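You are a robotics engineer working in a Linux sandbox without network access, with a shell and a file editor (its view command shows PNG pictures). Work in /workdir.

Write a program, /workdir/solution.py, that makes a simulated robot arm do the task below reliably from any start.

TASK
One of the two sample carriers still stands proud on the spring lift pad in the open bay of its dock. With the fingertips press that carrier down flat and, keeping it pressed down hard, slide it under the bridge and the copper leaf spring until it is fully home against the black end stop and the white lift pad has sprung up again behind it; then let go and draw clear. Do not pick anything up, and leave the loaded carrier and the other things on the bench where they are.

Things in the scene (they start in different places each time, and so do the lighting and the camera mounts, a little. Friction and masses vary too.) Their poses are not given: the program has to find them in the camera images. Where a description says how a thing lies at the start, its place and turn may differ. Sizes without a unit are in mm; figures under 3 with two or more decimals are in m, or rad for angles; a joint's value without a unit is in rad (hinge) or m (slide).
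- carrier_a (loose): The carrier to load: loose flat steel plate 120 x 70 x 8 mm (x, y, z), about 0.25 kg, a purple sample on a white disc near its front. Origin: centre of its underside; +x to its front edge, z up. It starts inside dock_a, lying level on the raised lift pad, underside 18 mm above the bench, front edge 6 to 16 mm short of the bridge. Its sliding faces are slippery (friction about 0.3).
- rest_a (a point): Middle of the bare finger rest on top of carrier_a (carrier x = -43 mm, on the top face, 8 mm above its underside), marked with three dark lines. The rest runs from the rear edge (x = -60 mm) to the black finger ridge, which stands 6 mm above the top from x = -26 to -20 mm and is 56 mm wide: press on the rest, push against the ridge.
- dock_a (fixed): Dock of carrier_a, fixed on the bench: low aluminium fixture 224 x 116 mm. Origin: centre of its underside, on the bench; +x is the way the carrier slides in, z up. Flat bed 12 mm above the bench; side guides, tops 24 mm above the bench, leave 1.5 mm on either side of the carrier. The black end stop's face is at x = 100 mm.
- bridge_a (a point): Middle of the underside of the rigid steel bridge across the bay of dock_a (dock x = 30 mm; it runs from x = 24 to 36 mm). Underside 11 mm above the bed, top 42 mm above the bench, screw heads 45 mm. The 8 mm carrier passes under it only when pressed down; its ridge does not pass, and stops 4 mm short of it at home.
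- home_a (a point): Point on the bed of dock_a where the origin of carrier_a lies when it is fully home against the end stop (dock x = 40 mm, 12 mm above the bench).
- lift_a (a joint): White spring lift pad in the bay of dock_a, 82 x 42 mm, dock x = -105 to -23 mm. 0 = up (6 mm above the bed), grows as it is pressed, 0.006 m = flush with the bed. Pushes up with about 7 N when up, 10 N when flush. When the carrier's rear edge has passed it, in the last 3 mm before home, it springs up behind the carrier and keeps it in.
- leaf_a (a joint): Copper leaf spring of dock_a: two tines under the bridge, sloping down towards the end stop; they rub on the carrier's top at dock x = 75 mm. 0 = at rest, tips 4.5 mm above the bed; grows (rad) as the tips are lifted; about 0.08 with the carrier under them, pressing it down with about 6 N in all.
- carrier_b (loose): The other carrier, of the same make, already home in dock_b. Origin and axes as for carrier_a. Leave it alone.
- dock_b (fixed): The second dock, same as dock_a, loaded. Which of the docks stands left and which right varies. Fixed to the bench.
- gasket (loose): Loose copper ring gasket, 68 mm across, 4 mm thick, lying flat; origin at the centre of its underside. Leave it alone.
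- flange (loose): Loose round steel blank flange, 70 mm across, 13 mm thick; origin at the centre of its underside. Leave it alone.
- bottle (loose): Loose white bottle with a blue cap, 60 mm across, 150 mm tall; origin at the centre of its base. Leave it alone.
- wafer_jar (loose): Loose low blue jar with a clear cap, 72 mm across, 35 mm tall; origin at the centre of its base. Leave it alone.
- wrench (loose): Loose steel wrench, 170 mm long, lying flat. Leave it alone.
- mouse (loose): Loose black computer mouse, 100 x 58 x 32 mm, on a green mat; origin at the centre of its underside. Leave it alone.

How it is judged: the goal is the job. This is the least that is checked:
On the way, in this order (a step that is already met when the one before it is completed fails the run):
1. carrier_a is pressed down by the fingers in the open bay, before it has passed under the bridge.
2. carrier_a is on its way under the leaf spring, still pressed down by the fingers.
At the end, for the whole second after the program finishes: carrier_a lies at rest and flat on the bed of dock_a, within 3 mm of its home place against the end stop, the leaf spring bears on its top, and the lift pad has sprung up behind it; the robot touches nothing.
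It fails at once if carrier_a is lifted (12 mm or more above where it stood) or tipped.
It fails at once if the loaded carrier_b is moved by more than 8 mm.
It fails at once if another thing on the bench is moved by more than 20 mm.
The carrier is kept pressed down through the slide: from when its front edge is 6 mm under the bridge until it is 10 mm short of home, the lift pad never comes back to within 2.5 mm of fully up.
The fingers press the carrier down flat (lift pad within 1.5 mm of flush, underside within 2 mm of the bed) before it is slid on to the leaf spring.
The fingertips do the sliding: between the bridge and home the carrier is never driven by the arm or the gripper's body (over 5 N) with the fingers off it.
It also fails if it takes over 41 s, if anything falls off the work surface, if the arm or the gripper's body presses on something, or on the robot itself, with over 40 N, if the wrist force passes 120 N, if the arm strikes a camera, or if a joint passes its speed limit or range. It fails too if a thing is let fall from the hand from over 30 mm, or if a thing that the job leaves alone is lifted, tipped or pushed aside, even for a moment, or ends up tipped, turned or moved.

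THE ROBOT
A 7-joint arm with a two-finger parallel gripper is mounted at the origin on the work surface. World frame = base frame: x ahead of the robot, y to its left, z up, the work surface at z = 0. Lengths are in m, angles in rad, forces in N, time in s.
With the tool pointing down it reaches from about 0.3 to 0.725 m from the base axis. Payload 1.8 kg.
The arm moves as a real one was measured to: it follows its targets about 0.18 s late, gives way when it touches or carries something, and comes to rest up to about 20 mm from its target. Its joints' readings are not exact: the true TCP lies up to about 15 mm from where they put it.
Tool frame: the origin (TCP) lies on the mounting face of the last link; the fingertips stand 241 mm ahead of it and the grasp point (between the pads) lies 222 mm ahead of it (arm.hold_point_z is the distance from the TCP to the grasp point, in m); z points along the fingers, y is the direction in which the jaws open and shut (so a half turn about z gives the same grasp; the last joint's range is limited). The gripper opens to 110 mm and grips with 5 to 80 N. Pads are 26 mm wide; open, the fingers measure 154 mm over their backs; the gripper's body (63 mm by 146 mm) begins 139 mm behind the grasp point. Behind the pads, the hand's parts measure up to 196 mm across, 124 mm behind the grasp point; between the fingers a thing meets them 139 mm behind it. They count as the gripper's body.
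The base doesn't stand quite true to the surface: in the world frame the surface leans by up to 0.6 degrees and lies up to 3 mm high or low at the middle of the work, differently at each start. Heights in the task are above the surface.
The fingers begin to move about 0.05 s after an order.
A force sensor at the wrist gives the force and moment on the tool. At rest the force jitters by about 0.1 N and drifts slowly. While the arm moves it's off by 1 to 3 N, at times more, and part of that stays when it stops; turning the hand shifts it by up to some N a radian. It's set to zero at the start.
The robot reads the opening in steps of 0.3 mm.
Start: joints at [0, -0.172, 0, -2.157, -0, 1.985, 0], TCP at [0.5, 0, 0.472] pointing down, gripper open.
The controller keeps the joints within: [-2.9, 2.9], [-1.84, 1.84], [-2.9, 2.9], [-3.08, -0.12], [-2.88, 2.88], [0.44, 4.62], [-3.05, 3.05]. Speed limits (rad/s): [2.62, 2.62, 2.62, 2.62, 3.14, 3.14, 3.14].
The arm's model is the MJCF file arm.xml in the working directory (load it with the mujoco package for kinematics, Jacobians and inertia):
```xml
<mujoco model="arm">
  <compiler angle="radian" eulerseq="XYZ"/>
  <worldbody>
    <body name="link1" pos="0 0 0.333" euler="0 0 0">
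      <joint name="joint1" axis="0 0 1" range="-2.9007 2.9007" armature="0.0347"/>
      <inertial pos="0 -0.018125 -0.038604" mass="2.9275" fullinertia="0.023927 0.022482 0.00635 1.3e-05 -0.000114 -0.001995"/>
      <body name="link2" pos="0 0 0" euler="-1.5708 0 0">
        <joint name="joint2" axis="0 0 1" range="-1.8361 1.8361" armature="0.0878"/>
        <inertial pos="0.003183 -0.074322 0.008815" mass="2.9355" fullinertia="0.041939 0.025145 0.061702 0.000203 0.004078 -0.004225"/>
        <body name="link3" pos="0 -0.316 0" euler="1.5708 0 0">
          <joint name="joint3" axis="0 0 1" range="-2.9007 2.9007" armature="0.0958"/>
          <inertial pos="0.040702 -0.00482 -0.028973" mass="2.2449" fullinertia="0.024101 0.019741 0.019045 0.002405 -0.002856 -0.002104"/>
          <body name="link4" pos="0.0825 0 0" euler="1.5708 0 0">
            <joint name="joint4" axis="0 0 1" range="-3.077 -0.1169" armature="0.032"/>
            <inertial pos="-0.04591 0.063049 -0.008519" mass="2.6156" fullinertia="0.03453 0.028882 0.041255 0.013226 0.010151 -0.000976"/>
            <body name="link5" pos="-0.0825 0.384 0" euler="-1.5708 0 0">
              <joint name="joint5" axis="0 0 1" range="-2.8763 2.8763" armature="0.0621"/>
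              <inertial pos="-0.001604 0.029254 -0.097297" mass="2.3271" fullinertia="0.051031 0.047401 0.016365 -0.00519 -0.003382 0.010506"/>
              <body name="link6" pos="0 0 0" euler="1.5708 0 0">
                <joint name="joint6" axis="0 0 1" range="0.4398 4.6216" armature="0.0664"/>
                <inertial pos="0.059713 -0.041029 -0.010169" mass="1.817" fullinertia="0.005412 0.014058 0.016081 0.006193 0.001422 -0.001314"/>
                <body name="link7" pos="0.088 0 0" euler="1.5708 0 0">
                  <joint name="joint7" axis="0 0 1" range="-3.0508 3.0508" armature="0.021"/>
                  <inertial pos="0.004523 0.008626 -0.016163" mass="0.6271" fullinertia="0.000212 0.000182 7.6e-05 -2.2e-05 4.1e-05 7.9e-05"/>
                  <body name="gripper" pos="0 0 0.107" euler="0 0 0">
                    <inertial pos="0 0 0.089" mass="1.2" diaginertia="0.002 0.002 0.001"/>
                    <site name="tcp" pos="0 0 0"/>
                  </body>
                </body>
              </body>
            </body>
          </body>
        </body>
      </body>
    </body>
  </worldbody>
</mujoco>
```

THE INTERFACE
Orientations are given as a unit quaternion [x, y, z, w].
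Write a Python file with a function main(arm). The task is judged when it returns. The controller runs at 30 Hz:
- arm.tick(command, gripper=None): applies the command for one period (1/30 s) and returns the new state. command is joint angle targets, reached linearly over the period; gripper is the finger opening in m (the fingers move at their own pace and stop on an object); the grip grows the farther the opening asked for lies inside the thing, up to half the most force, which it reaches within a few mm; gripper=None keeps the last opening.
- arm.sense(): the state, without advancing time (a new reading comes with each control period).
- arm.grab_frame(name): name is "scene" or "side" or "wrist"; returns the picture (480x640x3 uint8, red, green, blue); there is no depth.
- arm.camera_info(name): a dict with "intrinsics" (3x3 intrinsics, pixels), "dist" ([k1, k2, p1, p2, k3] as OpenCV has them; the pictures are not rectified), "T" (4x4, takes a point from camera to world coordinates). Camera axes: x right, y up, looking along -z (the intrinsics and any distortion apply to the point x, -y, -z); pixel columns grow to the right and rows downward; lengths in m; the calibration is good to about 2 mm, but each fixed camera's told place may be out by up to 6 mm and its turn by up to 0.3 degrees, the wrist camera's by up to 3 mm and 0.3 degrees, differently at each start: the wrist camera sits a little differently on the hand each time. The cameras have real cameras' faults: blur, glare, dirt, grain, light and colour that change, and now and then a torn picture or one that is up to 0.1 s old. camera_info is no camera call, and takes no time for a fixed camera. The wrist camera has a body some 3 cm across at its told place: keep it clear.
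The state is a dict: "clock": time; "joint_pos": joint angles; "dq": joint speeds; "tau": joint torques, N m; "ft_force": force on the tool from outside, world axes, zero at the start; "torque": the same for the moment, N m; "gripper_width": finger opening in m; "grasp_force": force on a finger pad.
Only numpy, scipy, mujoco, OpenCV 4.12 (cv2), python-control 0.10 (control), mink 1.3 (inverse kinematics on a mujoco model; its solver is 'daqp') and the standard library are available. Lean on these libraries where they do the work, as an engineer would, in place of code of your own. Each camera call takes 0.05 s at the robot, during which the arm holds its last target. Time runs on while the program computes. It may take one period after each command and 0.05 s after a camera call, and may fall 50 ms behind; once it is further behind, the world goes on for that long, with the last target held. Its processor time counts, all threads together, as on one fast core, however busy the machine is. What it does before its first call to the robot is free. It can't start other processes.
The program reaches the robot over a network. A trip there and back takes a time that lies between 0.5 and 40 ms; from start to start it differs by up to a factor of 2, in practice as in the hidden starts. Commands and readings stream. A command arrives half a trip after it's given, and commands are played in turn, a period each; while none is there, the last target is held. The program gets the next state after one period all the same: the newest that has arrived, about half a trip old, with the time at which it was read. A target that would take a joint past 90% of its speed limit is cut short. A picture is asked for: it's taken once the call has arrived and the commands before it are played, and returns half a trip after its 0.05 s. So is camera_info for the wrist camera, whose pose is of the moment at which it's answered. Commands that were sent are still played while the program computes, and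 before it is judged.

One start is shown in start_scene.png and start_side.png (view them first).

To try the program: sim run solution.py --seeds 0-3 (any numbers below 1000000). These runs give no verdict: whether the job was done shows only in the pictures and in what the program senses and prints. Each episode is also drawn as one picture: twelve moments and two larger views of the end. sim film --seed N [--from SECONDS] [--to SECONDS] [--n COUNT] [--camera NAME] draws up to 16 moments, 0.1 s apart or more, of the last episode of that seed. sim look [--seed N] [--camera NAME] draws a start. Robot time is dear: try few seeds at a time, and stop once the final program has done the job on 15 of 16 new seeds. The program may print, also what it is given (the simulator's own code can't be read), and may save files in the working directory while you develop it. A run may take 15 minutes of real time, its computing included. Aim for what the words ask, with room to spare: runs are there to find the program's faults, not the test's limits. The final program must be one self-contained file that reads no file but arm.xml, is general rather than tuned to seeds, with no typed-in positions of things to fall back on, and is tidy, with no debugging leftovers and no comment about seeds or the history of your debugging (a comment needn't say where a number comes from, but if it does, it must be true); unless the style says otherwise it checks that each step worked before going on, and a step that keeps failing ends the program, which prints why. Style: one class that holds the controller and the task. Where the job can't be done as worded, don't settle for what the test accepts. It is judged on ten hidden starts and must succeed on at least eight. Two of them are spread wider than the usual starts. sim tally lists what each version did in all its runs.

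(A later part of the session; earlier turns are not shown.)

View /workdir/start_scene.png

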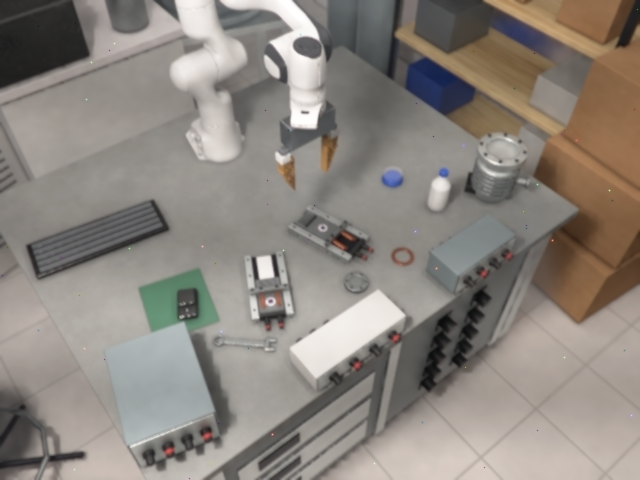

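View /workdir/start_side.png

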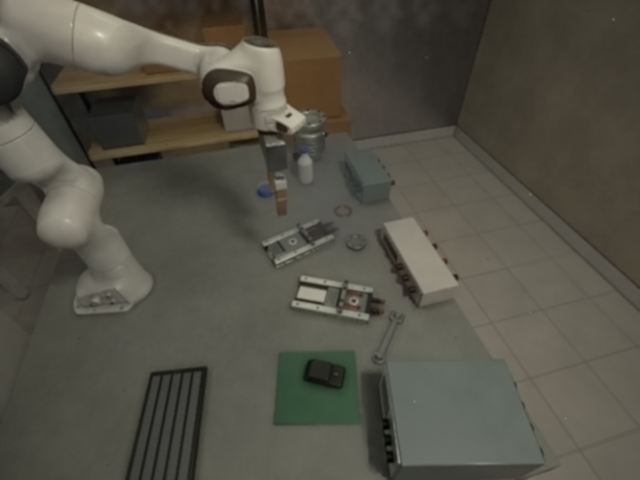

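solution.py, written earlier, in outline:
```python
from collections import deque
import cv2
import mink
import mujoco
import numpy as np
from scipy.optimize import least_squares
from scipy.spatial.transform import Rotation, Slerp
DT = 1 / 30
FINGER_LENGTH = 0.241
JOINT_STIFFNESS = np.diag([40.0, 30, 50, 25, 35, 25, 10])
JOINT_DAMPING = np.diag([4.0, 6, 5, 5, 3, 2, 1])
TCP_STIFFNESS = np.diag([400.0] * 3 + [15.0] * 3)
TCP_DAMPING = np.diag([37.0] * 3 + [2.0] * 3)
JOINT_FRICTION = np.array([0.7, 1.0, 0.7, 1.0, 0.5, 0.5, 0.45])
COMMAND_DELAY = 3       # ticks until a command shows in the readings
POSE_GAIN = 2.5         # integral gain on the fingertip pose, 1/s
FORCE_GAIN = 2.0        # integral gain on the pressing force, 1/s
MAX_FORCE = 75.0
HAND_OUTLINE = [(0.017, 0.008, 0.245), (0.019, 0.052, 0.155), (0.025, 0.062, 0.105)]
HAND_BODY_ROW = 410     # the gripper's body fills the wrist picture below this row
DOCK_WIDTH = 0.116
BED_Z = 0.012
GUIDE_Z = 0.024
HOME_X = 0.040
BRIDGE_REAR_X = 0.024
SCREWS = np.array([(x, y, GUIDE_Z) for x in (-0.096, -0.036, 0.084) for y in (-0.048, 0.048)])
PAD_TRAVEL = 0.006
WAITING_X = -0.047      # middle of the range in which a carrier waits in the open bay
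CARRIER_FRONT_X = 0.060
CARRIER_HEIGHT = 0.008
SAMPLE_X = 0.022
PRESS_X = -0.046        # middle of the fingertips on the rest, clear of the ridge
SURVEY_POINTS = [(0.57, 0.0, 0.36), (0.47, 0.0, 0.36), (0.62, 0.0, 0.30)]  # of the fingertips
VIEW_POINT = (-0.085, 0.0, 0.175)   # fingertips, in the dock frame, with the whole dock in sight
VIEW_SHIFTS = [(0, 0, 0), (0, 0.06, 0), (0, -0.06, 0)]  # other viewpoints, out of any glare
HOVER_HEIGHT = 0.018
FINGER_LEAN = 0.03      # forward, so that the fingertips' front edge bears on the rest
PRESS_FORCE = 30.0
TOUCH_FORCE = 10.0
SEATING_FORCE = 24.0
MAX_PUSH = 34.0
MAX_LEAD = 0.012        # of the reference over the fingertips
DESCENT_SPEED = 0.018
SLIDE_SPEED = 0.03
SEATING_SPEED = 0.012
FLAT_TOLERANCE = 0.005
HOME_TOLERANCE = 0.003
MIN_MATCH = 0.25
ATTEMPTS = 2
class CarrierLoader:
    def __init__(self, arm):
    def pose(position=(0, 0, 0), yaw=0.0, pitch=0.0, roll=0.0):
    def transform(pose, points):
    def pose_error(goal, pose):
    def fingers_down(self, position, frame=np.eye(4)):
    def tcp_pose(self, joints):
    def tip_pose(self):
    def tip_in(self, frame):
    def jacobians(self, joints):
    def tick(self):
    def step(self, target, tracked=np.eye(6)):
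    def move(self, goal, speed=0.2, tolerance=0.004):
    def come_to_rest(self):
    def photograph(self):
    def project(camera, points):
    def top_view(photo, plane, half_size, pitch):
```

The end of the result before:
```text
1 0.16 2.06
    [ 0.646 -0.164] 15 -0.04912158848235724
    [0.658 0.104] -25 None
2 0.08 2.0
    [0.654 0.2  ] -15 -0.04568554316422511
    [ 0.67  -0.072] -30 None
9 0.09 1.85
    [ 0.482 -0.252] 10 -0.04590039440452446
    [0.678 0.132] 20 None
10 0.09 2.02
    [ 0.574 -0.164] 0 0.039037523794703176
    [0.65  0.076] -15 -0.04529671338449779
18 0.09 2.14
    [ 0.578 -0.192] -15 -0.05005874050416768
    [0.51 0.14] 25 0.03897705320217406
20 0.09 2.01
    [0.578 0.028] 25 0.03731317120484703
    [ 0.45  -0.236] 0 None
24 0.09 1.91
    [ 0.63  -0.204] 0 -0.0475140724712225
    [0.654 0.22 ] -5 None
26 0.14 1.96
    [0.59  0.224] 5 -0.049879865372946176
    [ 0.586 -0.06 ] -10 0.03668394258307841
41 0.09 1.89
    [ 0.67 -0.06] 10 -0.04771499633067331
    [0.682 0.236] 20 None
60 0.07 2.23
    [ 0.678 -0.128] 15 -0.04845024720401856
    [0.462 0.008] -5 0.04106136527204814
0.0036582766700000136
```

```bash
cd /workdir; python -m cProfile -s tottime dev/t2.py | grep -A10 tottime; sim run dev/run.py --seeds 0
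```

```text
   ncalls  tottime  percall  cumtime  percall filename:lineno(function)
      370   15.536    0.042   15.536    0.042 {matchTemplate}
       10    0.440    0.044    0.440    0.044 {method 'partition' of 'numpy.ndarray' objects}
     1958    0.351    0.000    0.351    0.000 {method 'reduce' of 'numpy.ufunc' objects}
    99/77    0.193    0.002    0.437    0.006 {built-in method _imp.exec_dynamic}
    99/96    0.176    0.002    0.191    0.002 {built-in method _imp.create_dynamic}
      566    0.161    0.000    0.161    0.000 {built-in method marshal.loads}
     1560    0.144    0.000    0.144    0.000 {GaussianBlur}
       10    0.128    0.013    0.128    0.013 {imread}
     1050    0.080    0.000    0.080    0.000 {method 'read' of '_io.BufferedReader' objects}
      380    0.074    0.000    0.471    0.001 solution.py:254(features)
seed 0: ran (25.53 s, 0.77 s of it while the program computed)
  peaks (forces smoothed over 0.04 s; joint_speed as a share of its limit): {'wrist_N': 39.54, 'joint_speed': 0.48}
  printed:
    Keeping the measurement from above: only 2 of the dock's screws are in sight
    The carrier is home, measured -1.6 mm from its place.
    dev/r_1799218693383.pkl
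    inspect:5.3 find_waiting_carrier:5.3 hover:10.7 press:14.2 slide:20.0 let_go:21.8 inspect:24.2
seed 0 drawn, picture: /workdir/pics/film_3_0.png
1 run
```

```bash
cd /workdir; cat > dev/plot.py <<'E'
import sys;sys.path.insert(0,'.')
import numpy as np,cv2,pickle,glob
import solution as S
np.set_printoptions(precision=1,suppress=True,linewidth=220)
class Fake:
    def __init__(s,st): s.st=st
    def sense(s): return s.st
def load(f):
    log,ph,ev=pickle.load(open(f,'rb'));return S.CarrierLoader(Fake(log[0][1])),log,ph,ev
def show(p):
    im=np.exp(p[0]);im-=im.min()*.8;im=np.clip(im*110/im.mean(),0,255).astype('u1')[...,::-1].copy()
    cv2.drawContours(im,cv2.findContours(p[1],cv2.RETR_LIST,cv2.CHAIN_APPROX_SIMPLE)[0],-1,(0,255,255),1);return im
if __name__=='__main__':
    f=sys.argv[1] if len(sys.argv)>1 and sys.argv[1]!='-' else sorted(glob.glob('dev/r_*.pkl'))[-1]
    L,log,ph,ev=load(f)
    dock=[e for e in ev if e[0]=='hover'][0][4][0];Di=np.linalg.inv(dock)
    for e in ev:
        if e[0] in('inspect','hover'): print(e[0],(Di@e[4][0])[:3,3]*1000,np.degrees(L.pose_error(e[4][0],dock)[3:]),e[4][1]*1000)
    for ph_,st,c,T,W,F in log[::4]:
        if ph_ in ('hover','press','slide','let_go'):
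            L.state=st;print(ph_[:5],f"{st['clock']:.2f}",'tip',L.tip_in(dock)*1000,'ref',(Di@T)[:3,3]*1000,'rot',np.degrees(Di[:3,:3]@L.pose_error(L.tip_pose(),T)[3:]),'W',Di[:3,:3]@W[:3],Di[:3,:3]@W[3:],'F',Di[:3,:3]@F)
    ims=[show(p[2]) for p in ph];ims+=[ims[0]*0]*(-len(ims)%2)
    cv2.imwrite('dev/m.png',np.vstack([np.hstack(ims[i:i+2]) for i in range(0,len(ims),2)]))
E
python dev/plot.py
```

View /workdir/dev/m.png

View /workdir/pics/film_3_0.png

```text
inspect [ 0. -0.  0.] [0. 0. 0.] -43.96224169150213
hover [ 0. -0.  0.] [0. 0. 0.] -43.96224169150213
inspect [ 0.1 -0.2  0. ] [ 0.2 -0.3  0. ] 38.42324174444885
hover 5.49 tip [-80.8   2.  163.2] ref [-84.7   1.6 162.8] rot [ 0.1 -0.3 -0.3] W [ 0.8 -2.1  5.9] [0.9 0.9 0. ] F [ 0.8 -0.1 -0.1]
hover 5.62 tip [-80.8   2.  163.1] ref [-84.8   1.5 160. ] rot [ 0.1 -0.3 -0.4] W [ 0.3 -2.2  5.9] [0.9 0.9 0. ] F [ 0.6  0.  -0.1]
hover 5.76 tip [-81.7   1.2 161.9] ref [-85.2   1.4 151.4] rot [ 0.  -0.2 -0.5] W [-0.3 -2.3  5.5] [1.  0.7 0.1] F [ 1.1 -0.1  0.7]
hover 5.89 tip [-83.6  -0.4 154.3] ref [-85.8   1.2 136.5] rot [-0.  -0.1 -0.3] W [-0.8 -2.4  4. ] [1.1 0.5 0.1] F [ 1.  -0.6  1.3]
hover 6.03 tip [-85.5  -1.3 137.2] ref [-86.7   1.  116.9] rot [ 0.1 -0.  -0.3] W [-1.  -1.9  1.9] [1.1 0.2 0.1] F [1.1 0.4 1.7]
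hover 6.16 tip [-88.4  -0.6 111.9] ref [-87.7   0.7  95.3] rot [ 0.3  0.2 -0.3] W [-0.8 -1.2  0.1] [0.9 0.1 0.1] F [0.3 0.  0.9]
hover 6.29 tip [-91.4   0.4  83.7] ref [-88.6   0.4  75. ] rot [ 0.3  0.5 -0.3] W [-0.4 -0.5 -0.7] [ 0.5 -0.   0.1] F [-0.3 -1.5  0.4]
hover 6.42 tip [-93.1   0.7  58.8] ref [-89.3   0.2  58.7] rot [ 0.2  0.6 -0.1] W [ 0.  -0.  -0.1] [ 0.2 -0.1  0.1] F [-0.1 -0.5 -1.2]
hover 6.56 tip [-93.2   0.8  42. ] ref [-89.8   0.1  48.5] rot [0.1 0.6 0.1] W [0.2 0.1 1.6] [-0.1 -0.   0.1] F [-0.3 -1.2 -1.4]
hover 6.69 tip [-91.9   0.8  35.2] ref [-89.9   0.   44.4] rot [0.  0.5 0.2] W [ 0.1 -0.1  3.8] [-0.3 -0.1  0. ] F [ 1.   0.2 -0.9]
hover 6.83 tip [-90.8   1.   35.7] ref [-90.  -0.  44.] rot [0.1 0.3 0.2] W [-0.2 -0.4  5.7] [-0.3 -0.1 -0. ] F [ 0.8  0.1 -0.2]
hover 6.96 tip [-88.9   1.8  39.3] ref [-90.  -0.  44.] rot [ 0.3 -0.   0.1] W [-0.5 -0.7  7.3] [-0.4 -0.2 -0. ] F [ 0.3 -0.2  0.1]
hover 7.09 tip [-86.6   3.   44.5] ref [-90.  -0.  44.] rot [ 0.5 -0.5  0.2] W [-0.7 -0.8  8. ] [-0.5 -0.1 -0.1] F [0.4 0.1 0.4]
hover 7.22 tip [-86.3   2.9  47.7] ref [-90.  -0.  44.] rot [ 0.5 -0.6  0.2] W [-0.8 -0.8  8. ] [-0.7 -0.  -0.1] F [0.6 0.3 0.5]
hover 7.36 tip [-87.2   2.   48.2] ref [-90.  -0.  44.] rot [ 0.4 -0.5  0.2] W [-0.8 -0.7  7.4] [-0.8  0.1 -0.1] F [0.8 0.2 0. ]
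hover 7.49 tip [-88.2   0.9  47.8] ref [-90.  -0.  44.] rot [ 0.2 -0.3  0.2] W [-0.7 -0.6  6.8] [-0.9  0.2 -0.1] F [0.5 0.2 0.1]
hover 7.62 tip [-88.8   0.1  47.5] ref [-90.  -0.  44.] rot [ 0.1 -0.2  0.2] W [-0.6 -0.5  6.1] [-0.9  0.2 -0.2] F [ 0.6  0.2 -0.3]
hover 7.76 tip [-89.1  -0.4  47.4] ref [-90.  -0.  44.] rot [-0.  -0.2  0.2] W [-0.6 -0.3  5.4] [-0.9  0.2 -0.2] F [ 0.6  0.3 -0.1]
hover 7.89 tip [-89.3  -0.6  47.3] ref [-90.  -0.  44.] rot [-0.  -0.2  0.2] W [-0.5 -0.2  4.7] [-0.9  0.2 -0.2] F [ 0.8  0.2 -0.1]
hover 8.03 tip [-89.3  -0.6  47.3] ref [-90.  -0.  44.] rot [-0.1 -0.2  0.2] W [-0.5 -0.1  4. ] [-0.9  0.2 -0.2] F [ 0.8  0.1 -0.1]
hover 8.16 tip [-89.3  -0.7  47.3] ref [-90.  -0.  44.] rot [-0.1 -0.2  0.2] W [-0.4  0.1  3.4] [-0.9  0.2 -0.3] F [ 0.7  0.2 -0. ]
hover 8.29 tip [-89.5  -0.8  46.8] ref [-90.  -0.  44.] rot [-0.1 -0.1  0.2] W [-0.3  0.2  2.7] [-0.8  0.2 -0.3] F [0.9 0.2 0. ]
hover 8.43 tip [-89.8  -1.1  45.9] ref [-90.  -0.  44.] rot [-0.2 -0.   0.2] W [-0.3  0.2  2.7] [-0.8  0.2 -0.3] F [ 0.7 -0.2  0.1]
hover 8.56 tip [-90.2  -1.3  45.1] ref [-90.  -0.  44.] rot [-0.2  0.   0.2] W [-0.3  0.2  2.7] [-0.8  0.2 -0.3] F [ 0.7  0.1 -0. ]
hover 8.88 tip [-90.3  -1.4  44.9] ref [-90.  -0.  44.] rot [-0.2  0.   0.2] W [-0.4  0.2  2.6] [-0.8  0.2 -0.3] F [ 0.7 -0.  -0.1]
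hover 9.01 tip [-90.3  -1.4  44.9] ref [-90.  -0.  44.] rot [-0.2  0.   0.2] W [-0.4  0.3  2.3] [-0.7  0.2 -0.3] F [ 0.7  0.  -0. ]
hover 9.14 tip [-90.2  -1.4  44.9] ref [-90.  -0.  44.] rot [-0.2  0.   0.2] W [-0.4  0.3  2.1] [-0.6  0.2 -0.3] F [0.6 0.1 0.1]
hover 9.28 tip [-90.3  -1.5  44.7] ref [-90.  -0.  44.] rot [-0.2  0.   0.2] W [-0.4  0.4  1.8] [-0.5  0.2 -0.4] F [0.6 0.1 0.1]
hover 9.41 tip [-90.4  -1.6  44.5] ref [-90.  -0.  44.] rot [-0.3  0.1  0.2] W [-0.4  0.4  1.6] [-0.4  0.1 -0.4] F [0.6 0.1 0.1]
hover 9.54 tip [-90.5  -1.7  44.3] ref [-90.  -0.  44.] rot [-0.3  0.1  0.2] W [-0.4  0.4  1.4] [-0.3  0.1 -0.4] F [ 0.7  0.1 -0.1]
hover 9.68 tip [-90.5  -1.7  44.1] ref [-90.  -0.  44.] rot [-0.3  0.1  0.2] W [-0.4  0.4  1.3] [-0.2  0.1 -0.4] F [ 0.8 -0.1  0. ]
hover 9.81 tip [-90.5  -1.8  44.1] ref [-90.  -0.  44.] rot [-0.3  0.1  0.2] W [-0.5  0.5  1.2] [-0.1  0.1 -0.5] F [ 0.6 -0.1  0. ]
hover 9.94 tip [-90.5  -1.8  44.1] ref [-90.  -0.  44.] rot [-0.3  0.1  0.2] W [-0.5  0.5  1. ] [ 0.   0.1 -0.5] F [ 0.7 -0.  -0.1]
hover 10.07 tip [-90.5  -1.8  44. ] ref [-90.  -0.  44.] rot [-0.3  0.1  0.2] W [-0.5  0.5  0.9] [ 0.1  0.  -0.5] F [ 0.5 -0.1  0.1]
hover 10.21 tip [-90.5  -1.8  44. ] ref [-90.  -0.  44.] rot [-0.3  0.1  0.2] W [-0.6  0.5  0.8] [ 0.2  0.  -0.5] F [ 0.7 -0.  -0. ]
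hover 10.34 tip [-90.6  -1.7  44. ] ref [-90.  -0.  44.] rot [-0.3  0.1  0.2] W [-0.6  0.5  0.7] [ 0.4 -0.  -0.5] F [ 0.7 -0.2 -0.1]
hover 10.47 tip [-90.8  -1.5  44. ] ref [-90.  -0.  44.] rot [-0.3  0.1  0.1] W [-0.6  0.5  0.6] [ 0.5 -0.  -0.6] F [ 0.7 -0.   0.1]
hover 10.61 tip [-91.   -1.3  44. ] ref [-90.  -0.  44.] rot [-0.2  0.2  0.1] W [-0.6  0.5  0.5] [ 0.6 -0.1 -0.6] F [ 0.7 -0.1 -0. ]
press 10.74 tip [-90.8  -1.   44.1] ref [-90.  -0.  44.] rot [-0.2  0.1  0. ] W [-0.6  0.5  0.4] [ 0.6 -0.1 -0.6] F [ 0.8 -0.2  0.1]
press 10.88 tip [-90.5  -0.6  44.2] ref [-90.  -0.  44.] rot [-0.1  0.1  0. ] W [-0.6  0.5  0.4] [ 0.6 -0.1 -0.6] F [ 0.7 -0.1  0. ]
press 11.01 tip [-90.4  -0.4  44.2] ref [-90.    0.   42.2] rot [-0.1  0.1 -0. ] W [-0.6  0.5  0.3] [ 0.6 -0.1 -0.6] F [-0.3 -0.2  0.1]
press 11.14 tip [-88.5   1.9  41.3] ref [-90.   -0.   39.8] rot [ 0.3 -0.2 -0.3] W [-0.6  0.5  0.1] [ 0.6 -0.1 -0.6] F [-0.5 -0.3  0.2]
press 11.28 tip [-88.5   2.9  36. ] ref [-90.   -0.   37.4] rot [ 0.3 -0.2 -0.4] W [-0.7  0.3  0.5] [ 0.6 -0.1 -0.5] F [-0.6  0.1 -0. ]
press 11.41 tip [-89.1   2.6  31.8] ref [-90.  -0.  35.] rot [ 0.3 -0.  -0.4] W [-0.9 -0.   1.4] [ 0.6  0.  -0.5] F [ 0.1 -0.4 -0.6]
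press 11.54 tip [-89.6   2.1  29.9] ref [-90.   -0.   32.6] rot [ 0.2  0.1 -0.4] W [-1.1 -0.4  2.4] [ 0.5  0.  -0.4] F [-0.  -0.1 -0.7]
press 11.68 tip [-89.8   1.7  29.3] ref [-90.    0.   30.2] rot [ 0.1  0.1 -0.4] W [-1.4 -0.8  3.1] [ 0.6 -0.1 -0.3] F [-0.2 -0.2  0.1]
press 11.81 tip [-90.    1.5  28.8] ref [-90.   -0.   27.8] rot [ 0.1  0.1 -0.4] W [-1.6 -1.   3.4] [ 0.6 -0.2 -0.3] F [-0.1 -0.1  0.1]
press 11.94 tip [-90.4   1.2  27.6] ref [-90.   -0.   25.4] rot [ 0.1  0.1 -0.4] W [-1.7 -1.2  3.3] [ 0.6 -0.2 -0.2] F [0.1 0.1 0.1]
press 12.07 tip [-90.7   1.   25.5] ref [-90.  -0.  23.] rot [ 0.1  0.1 -0.4] W [-1.6 -1.3  3.1] [ 0.5 -0.3 -0.2] F [-0.1  0.1 -0.1]
press 12.21 tip [-90.7   1.1  24. ] ref [-90.   -0.   20.6] rot [ 0.2  0.1 -0.4] W [-1.5 -1.3  2.8] [ 0.5 -0.3 -0.1] F [-1.  -0.8  4.2]
press 12.34 tip [-90.7   1.1  23.9] ref [-90.    0.   18.2] rot [ 0.2  0.1 -0.4] W [-1.3 -1.3  2.1] [ 0.4 -0.4 -0.1] F [-1.3 -0.9  5. ]
press 12.47 tip [-90.7   1.1  23.6] ref [-90.   -0.   15.8] rot [ 0.2  0.  -0.4] W [-1.1 -1.2  1. ] [ 0.4 -0.5 -0. ] F [-1.7 -0.6  5.5]
press 12.61 tip [-90.8   1.1  21.9] ref [-90.    0.   13.4] rot [ 0.2 -0.  -0.4] W [-0.8 -1.1 -0.6] [ 0.4 -0.6  0. ] F [-1.6 -0.5  6.2]
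press 12.74 tip [-90.8   1.1  18.9] ref [-90.  -0.  11.] rot [ 0.2 -0.  -0.4] W [-0.4 -0.9 -2.1] [ 0.3 -0.6  0.1] F [-1.7 -1.3  7.5]
press 12.88 tip [-90.7   1.3  17.3] ref [-90.   -0.   17.2] rot [ 0.2 -0.  -0.4] W [-0.  -0.7 -2.6] [ 0.1 -0.6  0.1] F [-3.8 -2.5 14.3]
press 13.01 tip [-90.3   1.5  19.8] ref [-90.    0.   19.3] rot [ 0.3 -0.2 -0.3] W [ 0.3 -0.6 -3.5] [ 0.  -0.5  0.2] F [-1.9 -1.4  8.6]
press 13.14 tip [-90.4   1.4  20.7] ref [-90.   -0.   20.6] rot [ 0.3 -0.2 -0.2] W [ 0.7 -0.6 -7. ] [-0.1 -0.3  0.2] F [-1.1 -0.2  7. ]
press 13.28 tip [-90.5   1.2  20.6] ref [-90.   -0.   20.7] rot [ 0.2 -0.1 -0.2] W [  1.   -0.5 -12.2] [-0.3 -0.2  0.3] F [-0.5  0.6  6.7]
press 13.41 tip [-90.9   0.8  17.5] ref [-90.   -0.   18.7] rot [ 0.2  0.  -0.3] W [  1.3  -0.4 -18.3] [-0.4 -0.   0.3] F [1.2 1.9 8.5]
press 13.54 tip [-90.8   0.9  16.4] ref [-90.   -0.   16.6] rot [ 0.1 -0.1 -0.1] W [  1.6  -0.3 -21.3] [-0.5  0.   0.3] F [-3.3 -0.7 26. ]
press 13.68 tip [-90.9   0.8  16.5] ref [-90.   -0.   16.5] rot [ 0.1 -0.1 -0.1] W [  1.9  -0.3 -22.3] [-0.6  0.2  0.4] F [-1.9 -0.  25.7]
press 13.81 tip [-90.9   0.8  16.5] ref [-90.   -0.   16.5] rot [ 0.1 -0.1 -0.1] W [  2.2  -0.2 -23.5] [-0.6  0.3  0.4] F [-1.9  0.  25.6]
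press 13.94 tip [-90.9   0.8  16.5] ref [-90.    0.   16.5] rot [ 0.1 -0.1 -0.1] W [  2.6  -0.2 -24.6] [-0.7  0.4  0.4] F [-2.   0.2 25.7]
press 14.07 tip [-90.9   0.7  16.4] ref [-90.   -0.   16.4] rot [ 0.1 -0.1 -0.1] W [  2.9  -0.2 -25.7] [-0.7  0.5  0.4] F [-2.   0.4 26.8]
press 14.21 tip [-90.9   0.7  16.3] ref [-90.    0.   16.3] rot [ 0.1 -0.1 -0.1] W [  3.2  -0.1 -26.4] [-0.8  0.7  0.4] F [-2.1  0.5 28.1]
slide 14.34 tip [-90.9   0.6  16.2] ref [-89.   -0.   16.2] rot [ 0.1 -0.1 -0. ] W [  3.5  -0.1 -26.8] [-0.8  0.8  0.5] F [-2.5  0.7 29.5]
slide 14.47 tip [-90.8   0.5  16.2] ref [-86.4  -0.   16.2] rot [-0.1  0.2  0.5] W [  4.   -0.1 -26.9] [-0.9  0.9  0.4] F [-3.5  1.5 30.6]
slide 14.61 tip [-90.5   0.4  16.2] ref [-82.5   0.   16.2] rot [-0.4  0.6  0.8] W [  4.4  -0.2 -26.6] [-0.8  0.9  0.4] F [-5.3  1.8 31.5]
slide 14.74 tip [-90.3   0.4  16.2] ref [-78.5  -0.   16.2] rot [-0.7  1.   0.8] W [  4.9  -0.7 -26.3] [-0.6  0.8  0.3] F [-7.5  2.1 31.6]
slide 14.88 tip [-90.    0.4  16.3] ref [-78.   -0.   16.3] rot [-0.8  1.2  0.8] W [  5.8  -1.4 -25.8] [-0.2  0.6  0.2] F [-9.3  2.3 32. ]
slide 15.01 tip [-90.    0.3  16.2] ref [-78.   -0.   16.3] rot [-0.8  1.2  0.8] W [  6.6  -2.2 -25.2] [0.3 0.4 0.1] F [-10.2   2.2  32.1]
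slide 15.14 tip [-89.7   0.2  16.3] ref [-77.9  -0.   16.3] rot [-0.8  1.2  0.7] W [  7.4  -3.  -24.7] [0.7 0.2 0. ] F [-10.7   2.7  31.8]
slide 15.28 tip [-87.1  -0.9  16.5] ref [-76.   -0.   16.4] rot [-0.7  1.   0.4] W [  8.1  -3.6 -24.4] [ 1.1  0.  -0.1] F [-9.5  2.6 28.1]
slide 15.41 tip [-81.   -2.   16.6] ref [-72.1  -0.   16.6] rot [-0.6  0.8  0. ] W [  8.8  -3.9 -25.4] [ 1.4 -0.1 -0.1] F [-9.2  2.6 26.4]
slide 15.54 tip [-74.6  -2.1  16.5] ref [-68.1   0.   16.5] rot [-0.5  0.6 -0.2] W [  9.2  -4.  -26.2] [ 1.5 -0.2 -0.1] F [-10.1   2.2  27.6]
slide 15.68 tip [-68.9  -2.   16.5] ref [-64.1   0.   16.5] rot [-0.3  0.4 -0.3] W [  9.4  -4.1 -26.8] [ 1.7 -0.3 -0. ] F [-9.5  2.1 28.1]
slide 15.81 tip [-63.6  -2.   16.4] ref [-60.1   0.   16.4] rot [-0.2  0.3 -0.2] W [  9.5  -4.  -27.2] [ 1.7 -0.4 -0. ] F [-10.1   2.   28.7]
slide 15.94 tip [-58.6  -2.   16.4] ref [-56.1  -0.   16.4] rot [-0.1  0.1 -0.2] W [  9.6  -3.8 -27.6] [ 1.7 -0.4  0. ] F [-10.2   1.8  28.7]
slide 16.07 tip [-53.6  -1.9  16.4] ref [-52.1  -0.   16.4] rot [ 0.  -0.  -0.2] W [  9.6  -3.4 -27.9] [ 1.6 -0.4  0. ] F [-10.    0.9  29.7]
slide 16.21 tip [-50.   -1.9  16.3] ref [-48.1   0.   16.3] rot [ 0.1 -0.1 -0.1] W [  9.7  -2.9 -27.9] [ 1.5 -0.3  0. ] F [-13.    0.4  32.3]
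slide 16.34 tip [-49.9  -1.9  16.4] ref [-44.1  -0.   16.3] rot [-0.1  0.1  0. ] W [ 10.3  -2.4 -27.4] [ 1.3 -0.1  0.1] F [-14.   -0.   31.8]
slide 16.48 tip [-49.6  -1.8  16.4] ref [-40.1  -0.   16.4] rot [-0.2  0.3  0.1] W [ 11.6  -1.7 -27. ] [1.1 0.2 0.1] F [-15.   -0.4  31.2]
slide 16.61 tip [-46.6  -1.8  16.5] ref [-36.1   0.   16.5] rot [-0.3  0.5  0.1] W [ 13.2  -1.2 -26.7] [0.9 0.6 0.1] F [-15.1  -0.4  30.6]
slide 16.74 tip [-40.7  -1.7  16.5] ref [-32.1  -0.   16.5] rot [-0.3  0.4  0.1] W [ 14.6  -0.8 -26.6] [0.9 0.9 0.1] F [-15.   -0.2  30.5]
slide 16.88 tip [-32.9  -1.6  16.5] ref [-28.1  -0.   16.5] rot [-0.2  0.2  0.1] W [ 15.6  -0.4 -26.5] [0.8 1.1 0.1] F [-14.1  -0.4  30.1]
slide 17.01 tip [-26.4  -1.4  16.5] ref [-24.2  -0.   16.6] rot [-0.1  0.1  0. ] W [ 15.9  -0.2 -26.5] [0.7 1.2 0.1] F [-14.2  -1.   29.9]
slide 17.14 tip [-20.2  -1.1  16.5] ref [-21.   -0.   16.5] rot [ 0.  -0.1 -0. ] W [ 15.8   0.  -26.5] [0.7 1.2 0.1] F [-13.9  -0.5  30.6]
slide 17.27 tip [-16.1  -0.8  16.5] ref [-18.4   0.   16.5] rot [ 0.  -0.2 -0. ] W [ 15.4   0.1 -26.4] [0.7 1.1 0.1] F [-13.6  -1.   30. ]
slide 17.41 tip [-13.8  -0.6  16.5] ref [-16.3  -0.   16.5] rot [ 0.  -0.2 -0.1] W [ 14.8   0.2 -26.5] [0.7 1.  0.1] F [-13.6  -1.2  29.5]
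slide 17.54 tip [-12.7  -0.5  16.5] ref [-14.6  -0.   16.5] rot [ 0.  -0.2 -0.1] W [ 14.3   0.1 -26.7] [0.7 0.9 0.1] F [-13.6  -1.2  29.8]
slide 17.68 tip [-12.1  -0.4  16.5] ref [-13.    0.   16.5] rot [-0.  -0.1 -0.1] W [ 13.9   0.1 -26.7] [0.8 0.8 0.1] F [-13.8  -1.2  29.9]
slide 17.81 tip [-11.6  -0.4  16.5] ref [-11.4  -0.   16.5] rot [-0.1 -0.1 -0. ] W [ 13.8   0.1 -26.8] [0.8 0.9 0.1] F [-13.9  -1.2  30.1]
slide 17.94 tip [-10.8  -0.3  16.5] ref [-9.8 -0.  16.5] rot [-0.1 -0.1  0. ] W [ 13.9   0.1 -26.8] [0.8 0.9 0.1] F [-13.9  -0.9  30.2]
slide 18.07 tip [-9.5 -0.2 16.5] ref [-8.2 -0.  16.5] rot [-0.1 -0.   0. ] W [ 14.1   0.1 -26.7] [0.9 1.  0.1] F [-13.9  -0.8  30.3]
slide 18.21 tip [-8.  -0.1 16.5] ref [-6.6 -0.  16.5] rot [-0.1 -0.   0. ] W [ 14.3   0.1 -26.7] [0.9 1.1 0.1] F [-14.1  -1.2  30. ]
slide 18.34 tip [-6.8  0.  16.5] ref [-5.  -0.  16.5] rot [-0.1  0.1  0. ] W [ 14.4   0.1 -26.7] [1.  1.2 0.1] F [-14.3  -1.3  30.8]
slide 18.48 tip [-6.7  0.  16.5] ref [-3.4 -0.  16.5] rot [-0.1  0.3  0. ] W [ 14.6   0.  -26.5] [1.  1.2 0.1] F [-14.8  -1.2  30.7]
slide 18.61 tip [-6.7 -0.  16.5] ref [-1.8 -0.  16.5] rot [-0.1  0.4  0. ] W [ 14.9  -0.  -26.4] [1.  1.1 0.1] F [-15.6  -1.2  30.7]
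slide 18.74 tip [-6.6 -0.  16.5] ref [-0.2 -0.  16.5] rot [-0.2  0.6  0. ] W [ 15.3  -0.  -26.2] [1.  1.1 0.1] F [-16.3  -1.2  30.7]
slide 18.88 tip [-6.4 -0.  16.6] ref [ 1.4 -0.  16.6] rot [-0.2  0.7  0. ] W [ 15.9  -0.1 -26. ] [1.1 1.1 0.1] F [-17.3  -1.   30.4]
slide 19.01 tip [-5.8 -0.  16.6] ref [ 3.  -0.  16.6] rot [-0.2  0.8  0. ] W [ 16.6  -0.1 -26. ] [1.1 1.  0.1] F [-17.3  -1.4  29.5]
slide 19.14 tip [-1.4  0.1 16.6] ref [ 4.6 -0.  16.6] rot [-0.1  0.6 -0. ] W [ 17.3  -0.1 -26.3] [1.1 1.  0.1] F [-16.5  -1.   28.8]
slide 19.27 tip [ 2.1  0.2 16.6] ref [ 6.2 -0.  16.6] rot [-0.1  0.6 -0. ] W [ 17.4  -0.3 -26.5] [1.1 0.8 0.1] F [-18.9  -1.1  31.3]
slide 19.41 tip [ 2.2  0.2 16.6] ref [ 7.8 -0.  16.6] rot [-0.1  0.6 -0. ] W [ 17.5  -0.4 -26.4] [1.2 0.6 0.1] F [-19.4  -1.3  30.7]
slide 19.54 tip [ 2.3  0.2 16.7] ref [ 9.4 -0.  16.7] rot [-0.1  0.6  0. ] W [ 18.   -0.5 -26.2] [1.2 0.6 0.1] F [-20.1  -1.3  30.5]
slide 19.68 tip [ 2.4  0.1 16.7] ref [11.   0.  16.7] rot [-0.2  0.7  0. ] W [ 18.9  -0.4 -26.2] [1.1 0.7 0.1] F [-21.2  -1.   30.4]
slide 19.81 tip [ 2.5  0.1 16.8] ref [12.6 -0.  16.7] rot [-0.2  0.8  0.1] W [ 20.   -0.3 -26.1] [1.1 0.8 0.1] F [-22.3  -1.1  30.6]
slide 19.94 tip [ 2.7  0.1 16.8] ref [14.2 -0.  16.8] rot [-0.3  1.   0.1] W [ 21.3  -0.2 -26. ] [1.1 0.9 0.1] F [-23.7  -1.2  30.6]
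let_g 20.07 tip [ 2.7  0.1 16.8] ref [ 2.8  0.1 16.8] rot [-0.3  1.2  0. ] W [ 15.1  -0.2 -25.9] [0.8 0.6 0.1] F [-24.4  -0.9  31. ]
let_g 20.21 tip [ 1.6  0.  16.5] ref [ 2.8  0.1 16.8] rot [-0.3  1.2  0.1] W [  6.4  -0.1 -25.8] [0.3 0.3 0. ] F [-15.1  -0.9  31.1]
let_g 20.34 tip [ 0.7  0.1 16.2] ref [ 2.8  0.1 16.8] rot [-0.4  1.3  0.1] W [ -0.1  -0.1 -23.2] [0. 0. 0.] F [-6.7 -1.1 30.9]
let_g 20.48 tip [ 0.4  0.2 16.6] ref [ 2.8  0.1 16.8] rot [-0.4  1.3  0.2] W [ -0.1  -0.1 -12.9] [0. 0. 0.] F [-1.8 -1.1 26.2]
let_g 20.61 tip [ 0.7  0.5 17.3] ref [ 2.8  0.1 16.8] rot [-0.3  1.2  0.2] W [-0.  -0.  -2.6] [0. 0. 0.] F [-1.6 -1.2 16.7]
let_g 20.74 tip [ 0.9  0.7 18.1] ref [ 2.8  0.1 17. ] rot [-0.3  1.2  0.2] W [-1.3 -0.8 -0.4] [ 0.3 -0.8 -0. ] F [-2.  -1.4  7. ]
let_g 20.88 tip [ 0.8  0.7 18.5] ref [ 2.8  0.1 20.6] rot [-0.3  1.1  0.2] W [-2.9 -1.8 -1. ] [ 0.7 -1.7 -0.1] F [-1.2 -1.   3.8]
let_g 21.01 tip [ 1.5  1.1 19.8] ref [ 2.8  0.1 30.4] rot [-0.2  1.   0.2] W [-4.5 -2.7 -1.2] [ 1.1 -2.6 -0.2] F [-1.1 -0.3 -0.4]
let_g 21.14 tip [ 2.7  2.4 24.8] ref [ 2.8  0.1 44.9] rot [0.1 0.6 0.2] W [-5.9 -3.6  0.1] [ 1.3 -3.3 -0.2] F [-1.5  0.2 -1.3]
let_g 21.27 tip [ 7.2  5.2 40.4] ref [ 2.8  0.1 59.9] rot [ 0.6 -0.3  0.3] W [-7.  -4.4  2.6] [ 1.2 -3.5 -0.3] F [ 0.4  0.6 -0.5]
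let_g 21.41 tip [ 7.2  4.7 62.6] ref [ 2.8  0.1 71.1] rot [ 0.8 -0.8  0.3] W [-7.4 -4.7  4.8] [ 1.  -3.3 -0.3] F [-0.5  0.9  0.3]
let_g 21.54 tip [ 4.7  2.4 81.9] ref [ 2.8  0.1 76.2] rot [ 0.7 -0.8  0.3] W [-6.9 -4.3  5.1] [ 0.6 -2.9 -0.4] F [-1.1  0.1  1.1]
let_g 21.68 tip [ 2.5  0.6 90.3] ref [ 2.8  0.1 76.8] rot [ 0.6 -0.7  0.3] W [-5.6 -3.4  3.6] [ 0.1 -2.4 -0.4] F [-0.6  0.2  1.2]
let_g 21.81 tip [ 1.  -1.  87.4] ref [ 2.8  0.1 76.8] rot [ 0.3 -0.5  0.2] W [-4.  -2.3  1.4] [-0.3 -1.9 -0.4] F [-0.2  0.5  0.4]
```

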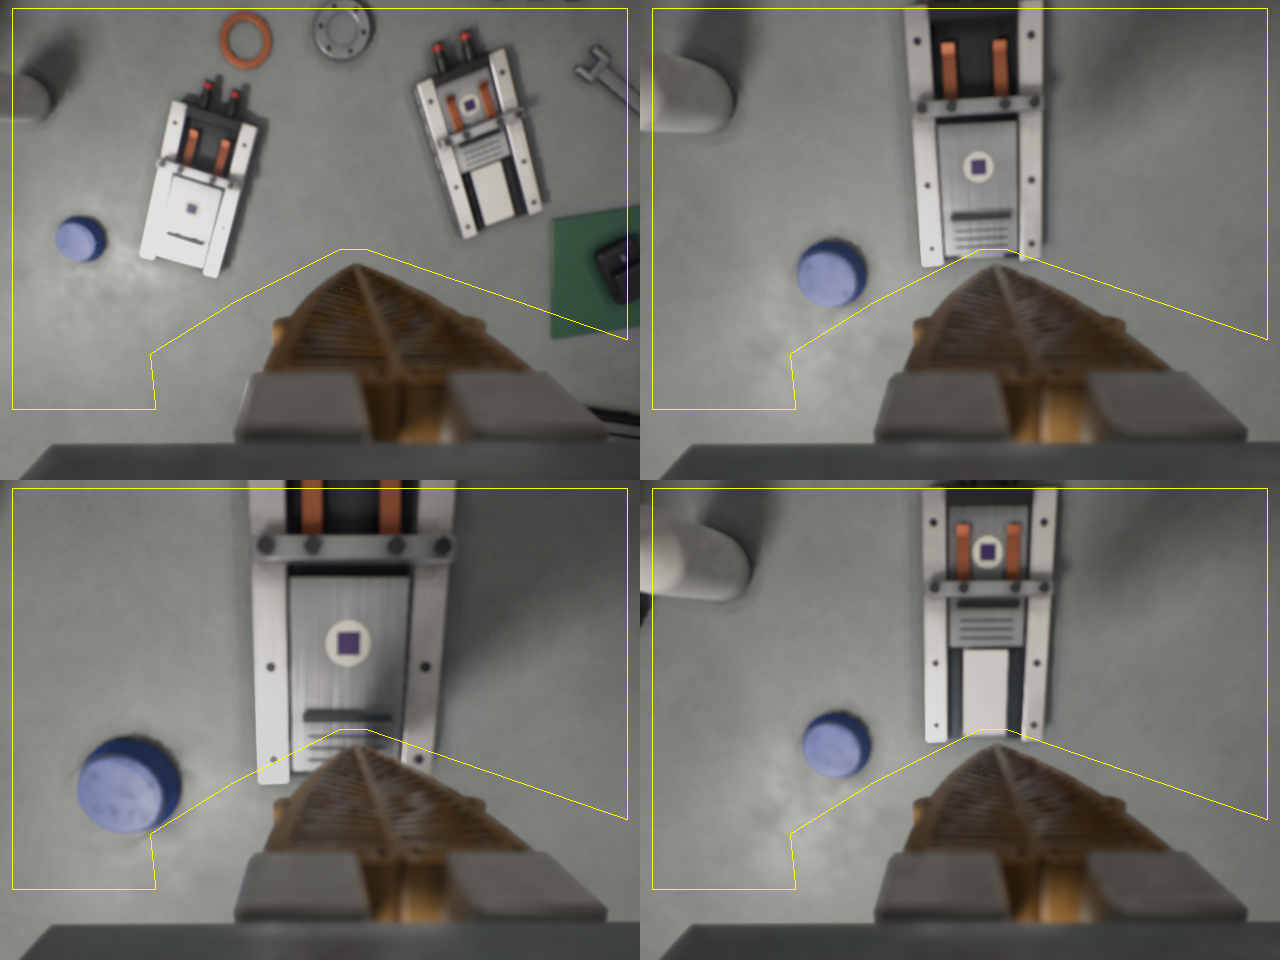

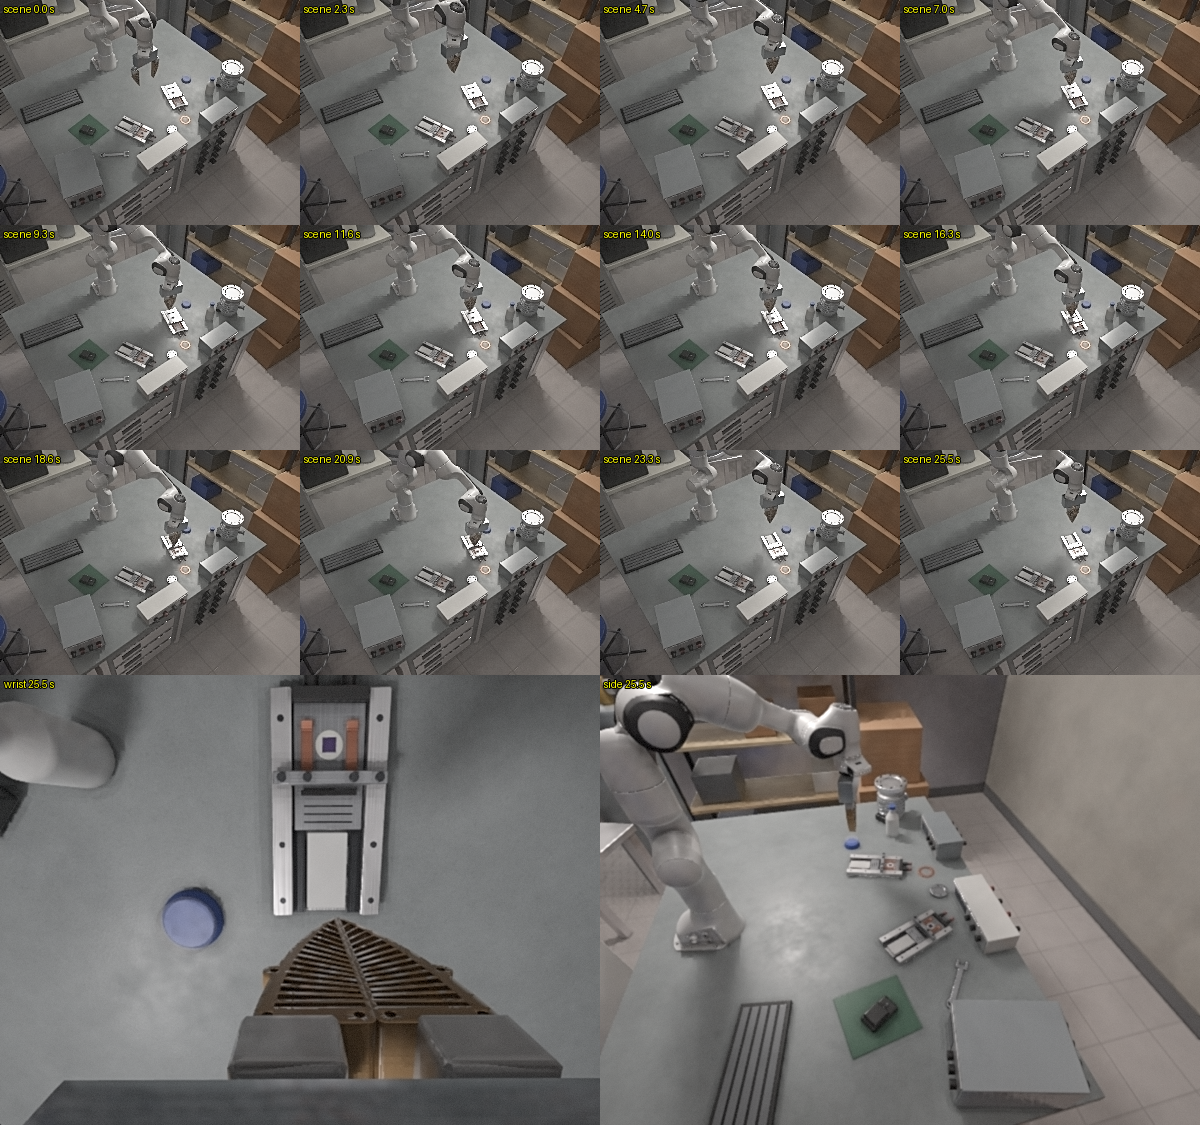

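```bash
cd /workdir; cat > dev/cal.py <<'E'
from plot import *
np.set_printoptions(precision=2)
L,log,ph,ev=load(sorted(glob.glob('dev/r_*.pkl'))[-1])
ins=[e for e in ev if e[0]=='inspect']
out=[]
for p,e in zip([p for p in ph if p[0]=='inspect'],ins):
    D=e[4][0];Di=np.linalg.inv(D)
    print(np.array([L.transform(Di,L.find_spot(p[2],D,s,(.008,.006),.006))[:2]*1000 for s in S.SCREWS]).ravel())
    v,_=L.top_view(p[2],D@L.pose((0,0,.024)),(.13,.07),.00025);g=np.exp(v).mean(2)
    def edges(prof,half):
        d=np.gradient(prof);a=abs(d);return [round((i-half)*.25,2)*1 for i in range(1,len(d)-1) if a[i]==a[max(0,i-8):i+9].max() and a[i]>.15*a.max()]
    for y in (-42,53,0): print('y',y,edges(g[280+y*4-8:280+y*4+8].mean(0),520))
    for x in (-70,65): print('x',x,edges(g[:,520+x*4-30:520+x*4+30].mean(1),280))
# hand outline in tool frame
for px,z in (((357,263),.241),((274,325),.165),((485,325),.165),((250,374),.12),((560,374),.12),((236,420),.10),((606,420),.10)):
    p=ph[0];C=p[2][2]@L.tcp_pose(p[1]['joint_pos']);A=np.c_[C[:,0],C[:,1],-np.r_[px,1]];print(px,z,np.linalg.solve(A,-C[:,2]*z-C[:,3])[:2]*1000)
E
PYTHONPATH=dev python dev/cal.py
```

```text
Traceback (most recent call last):
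  File "/workdir/dev/cal.py", line 1, in <module>
    from plot import *
  File "/workdir/dev/plot.py", line 2, in <module>
    import numpy as np,cv2,pickle,glob
ModuleNotFoundError: No module named 'cv2'
```

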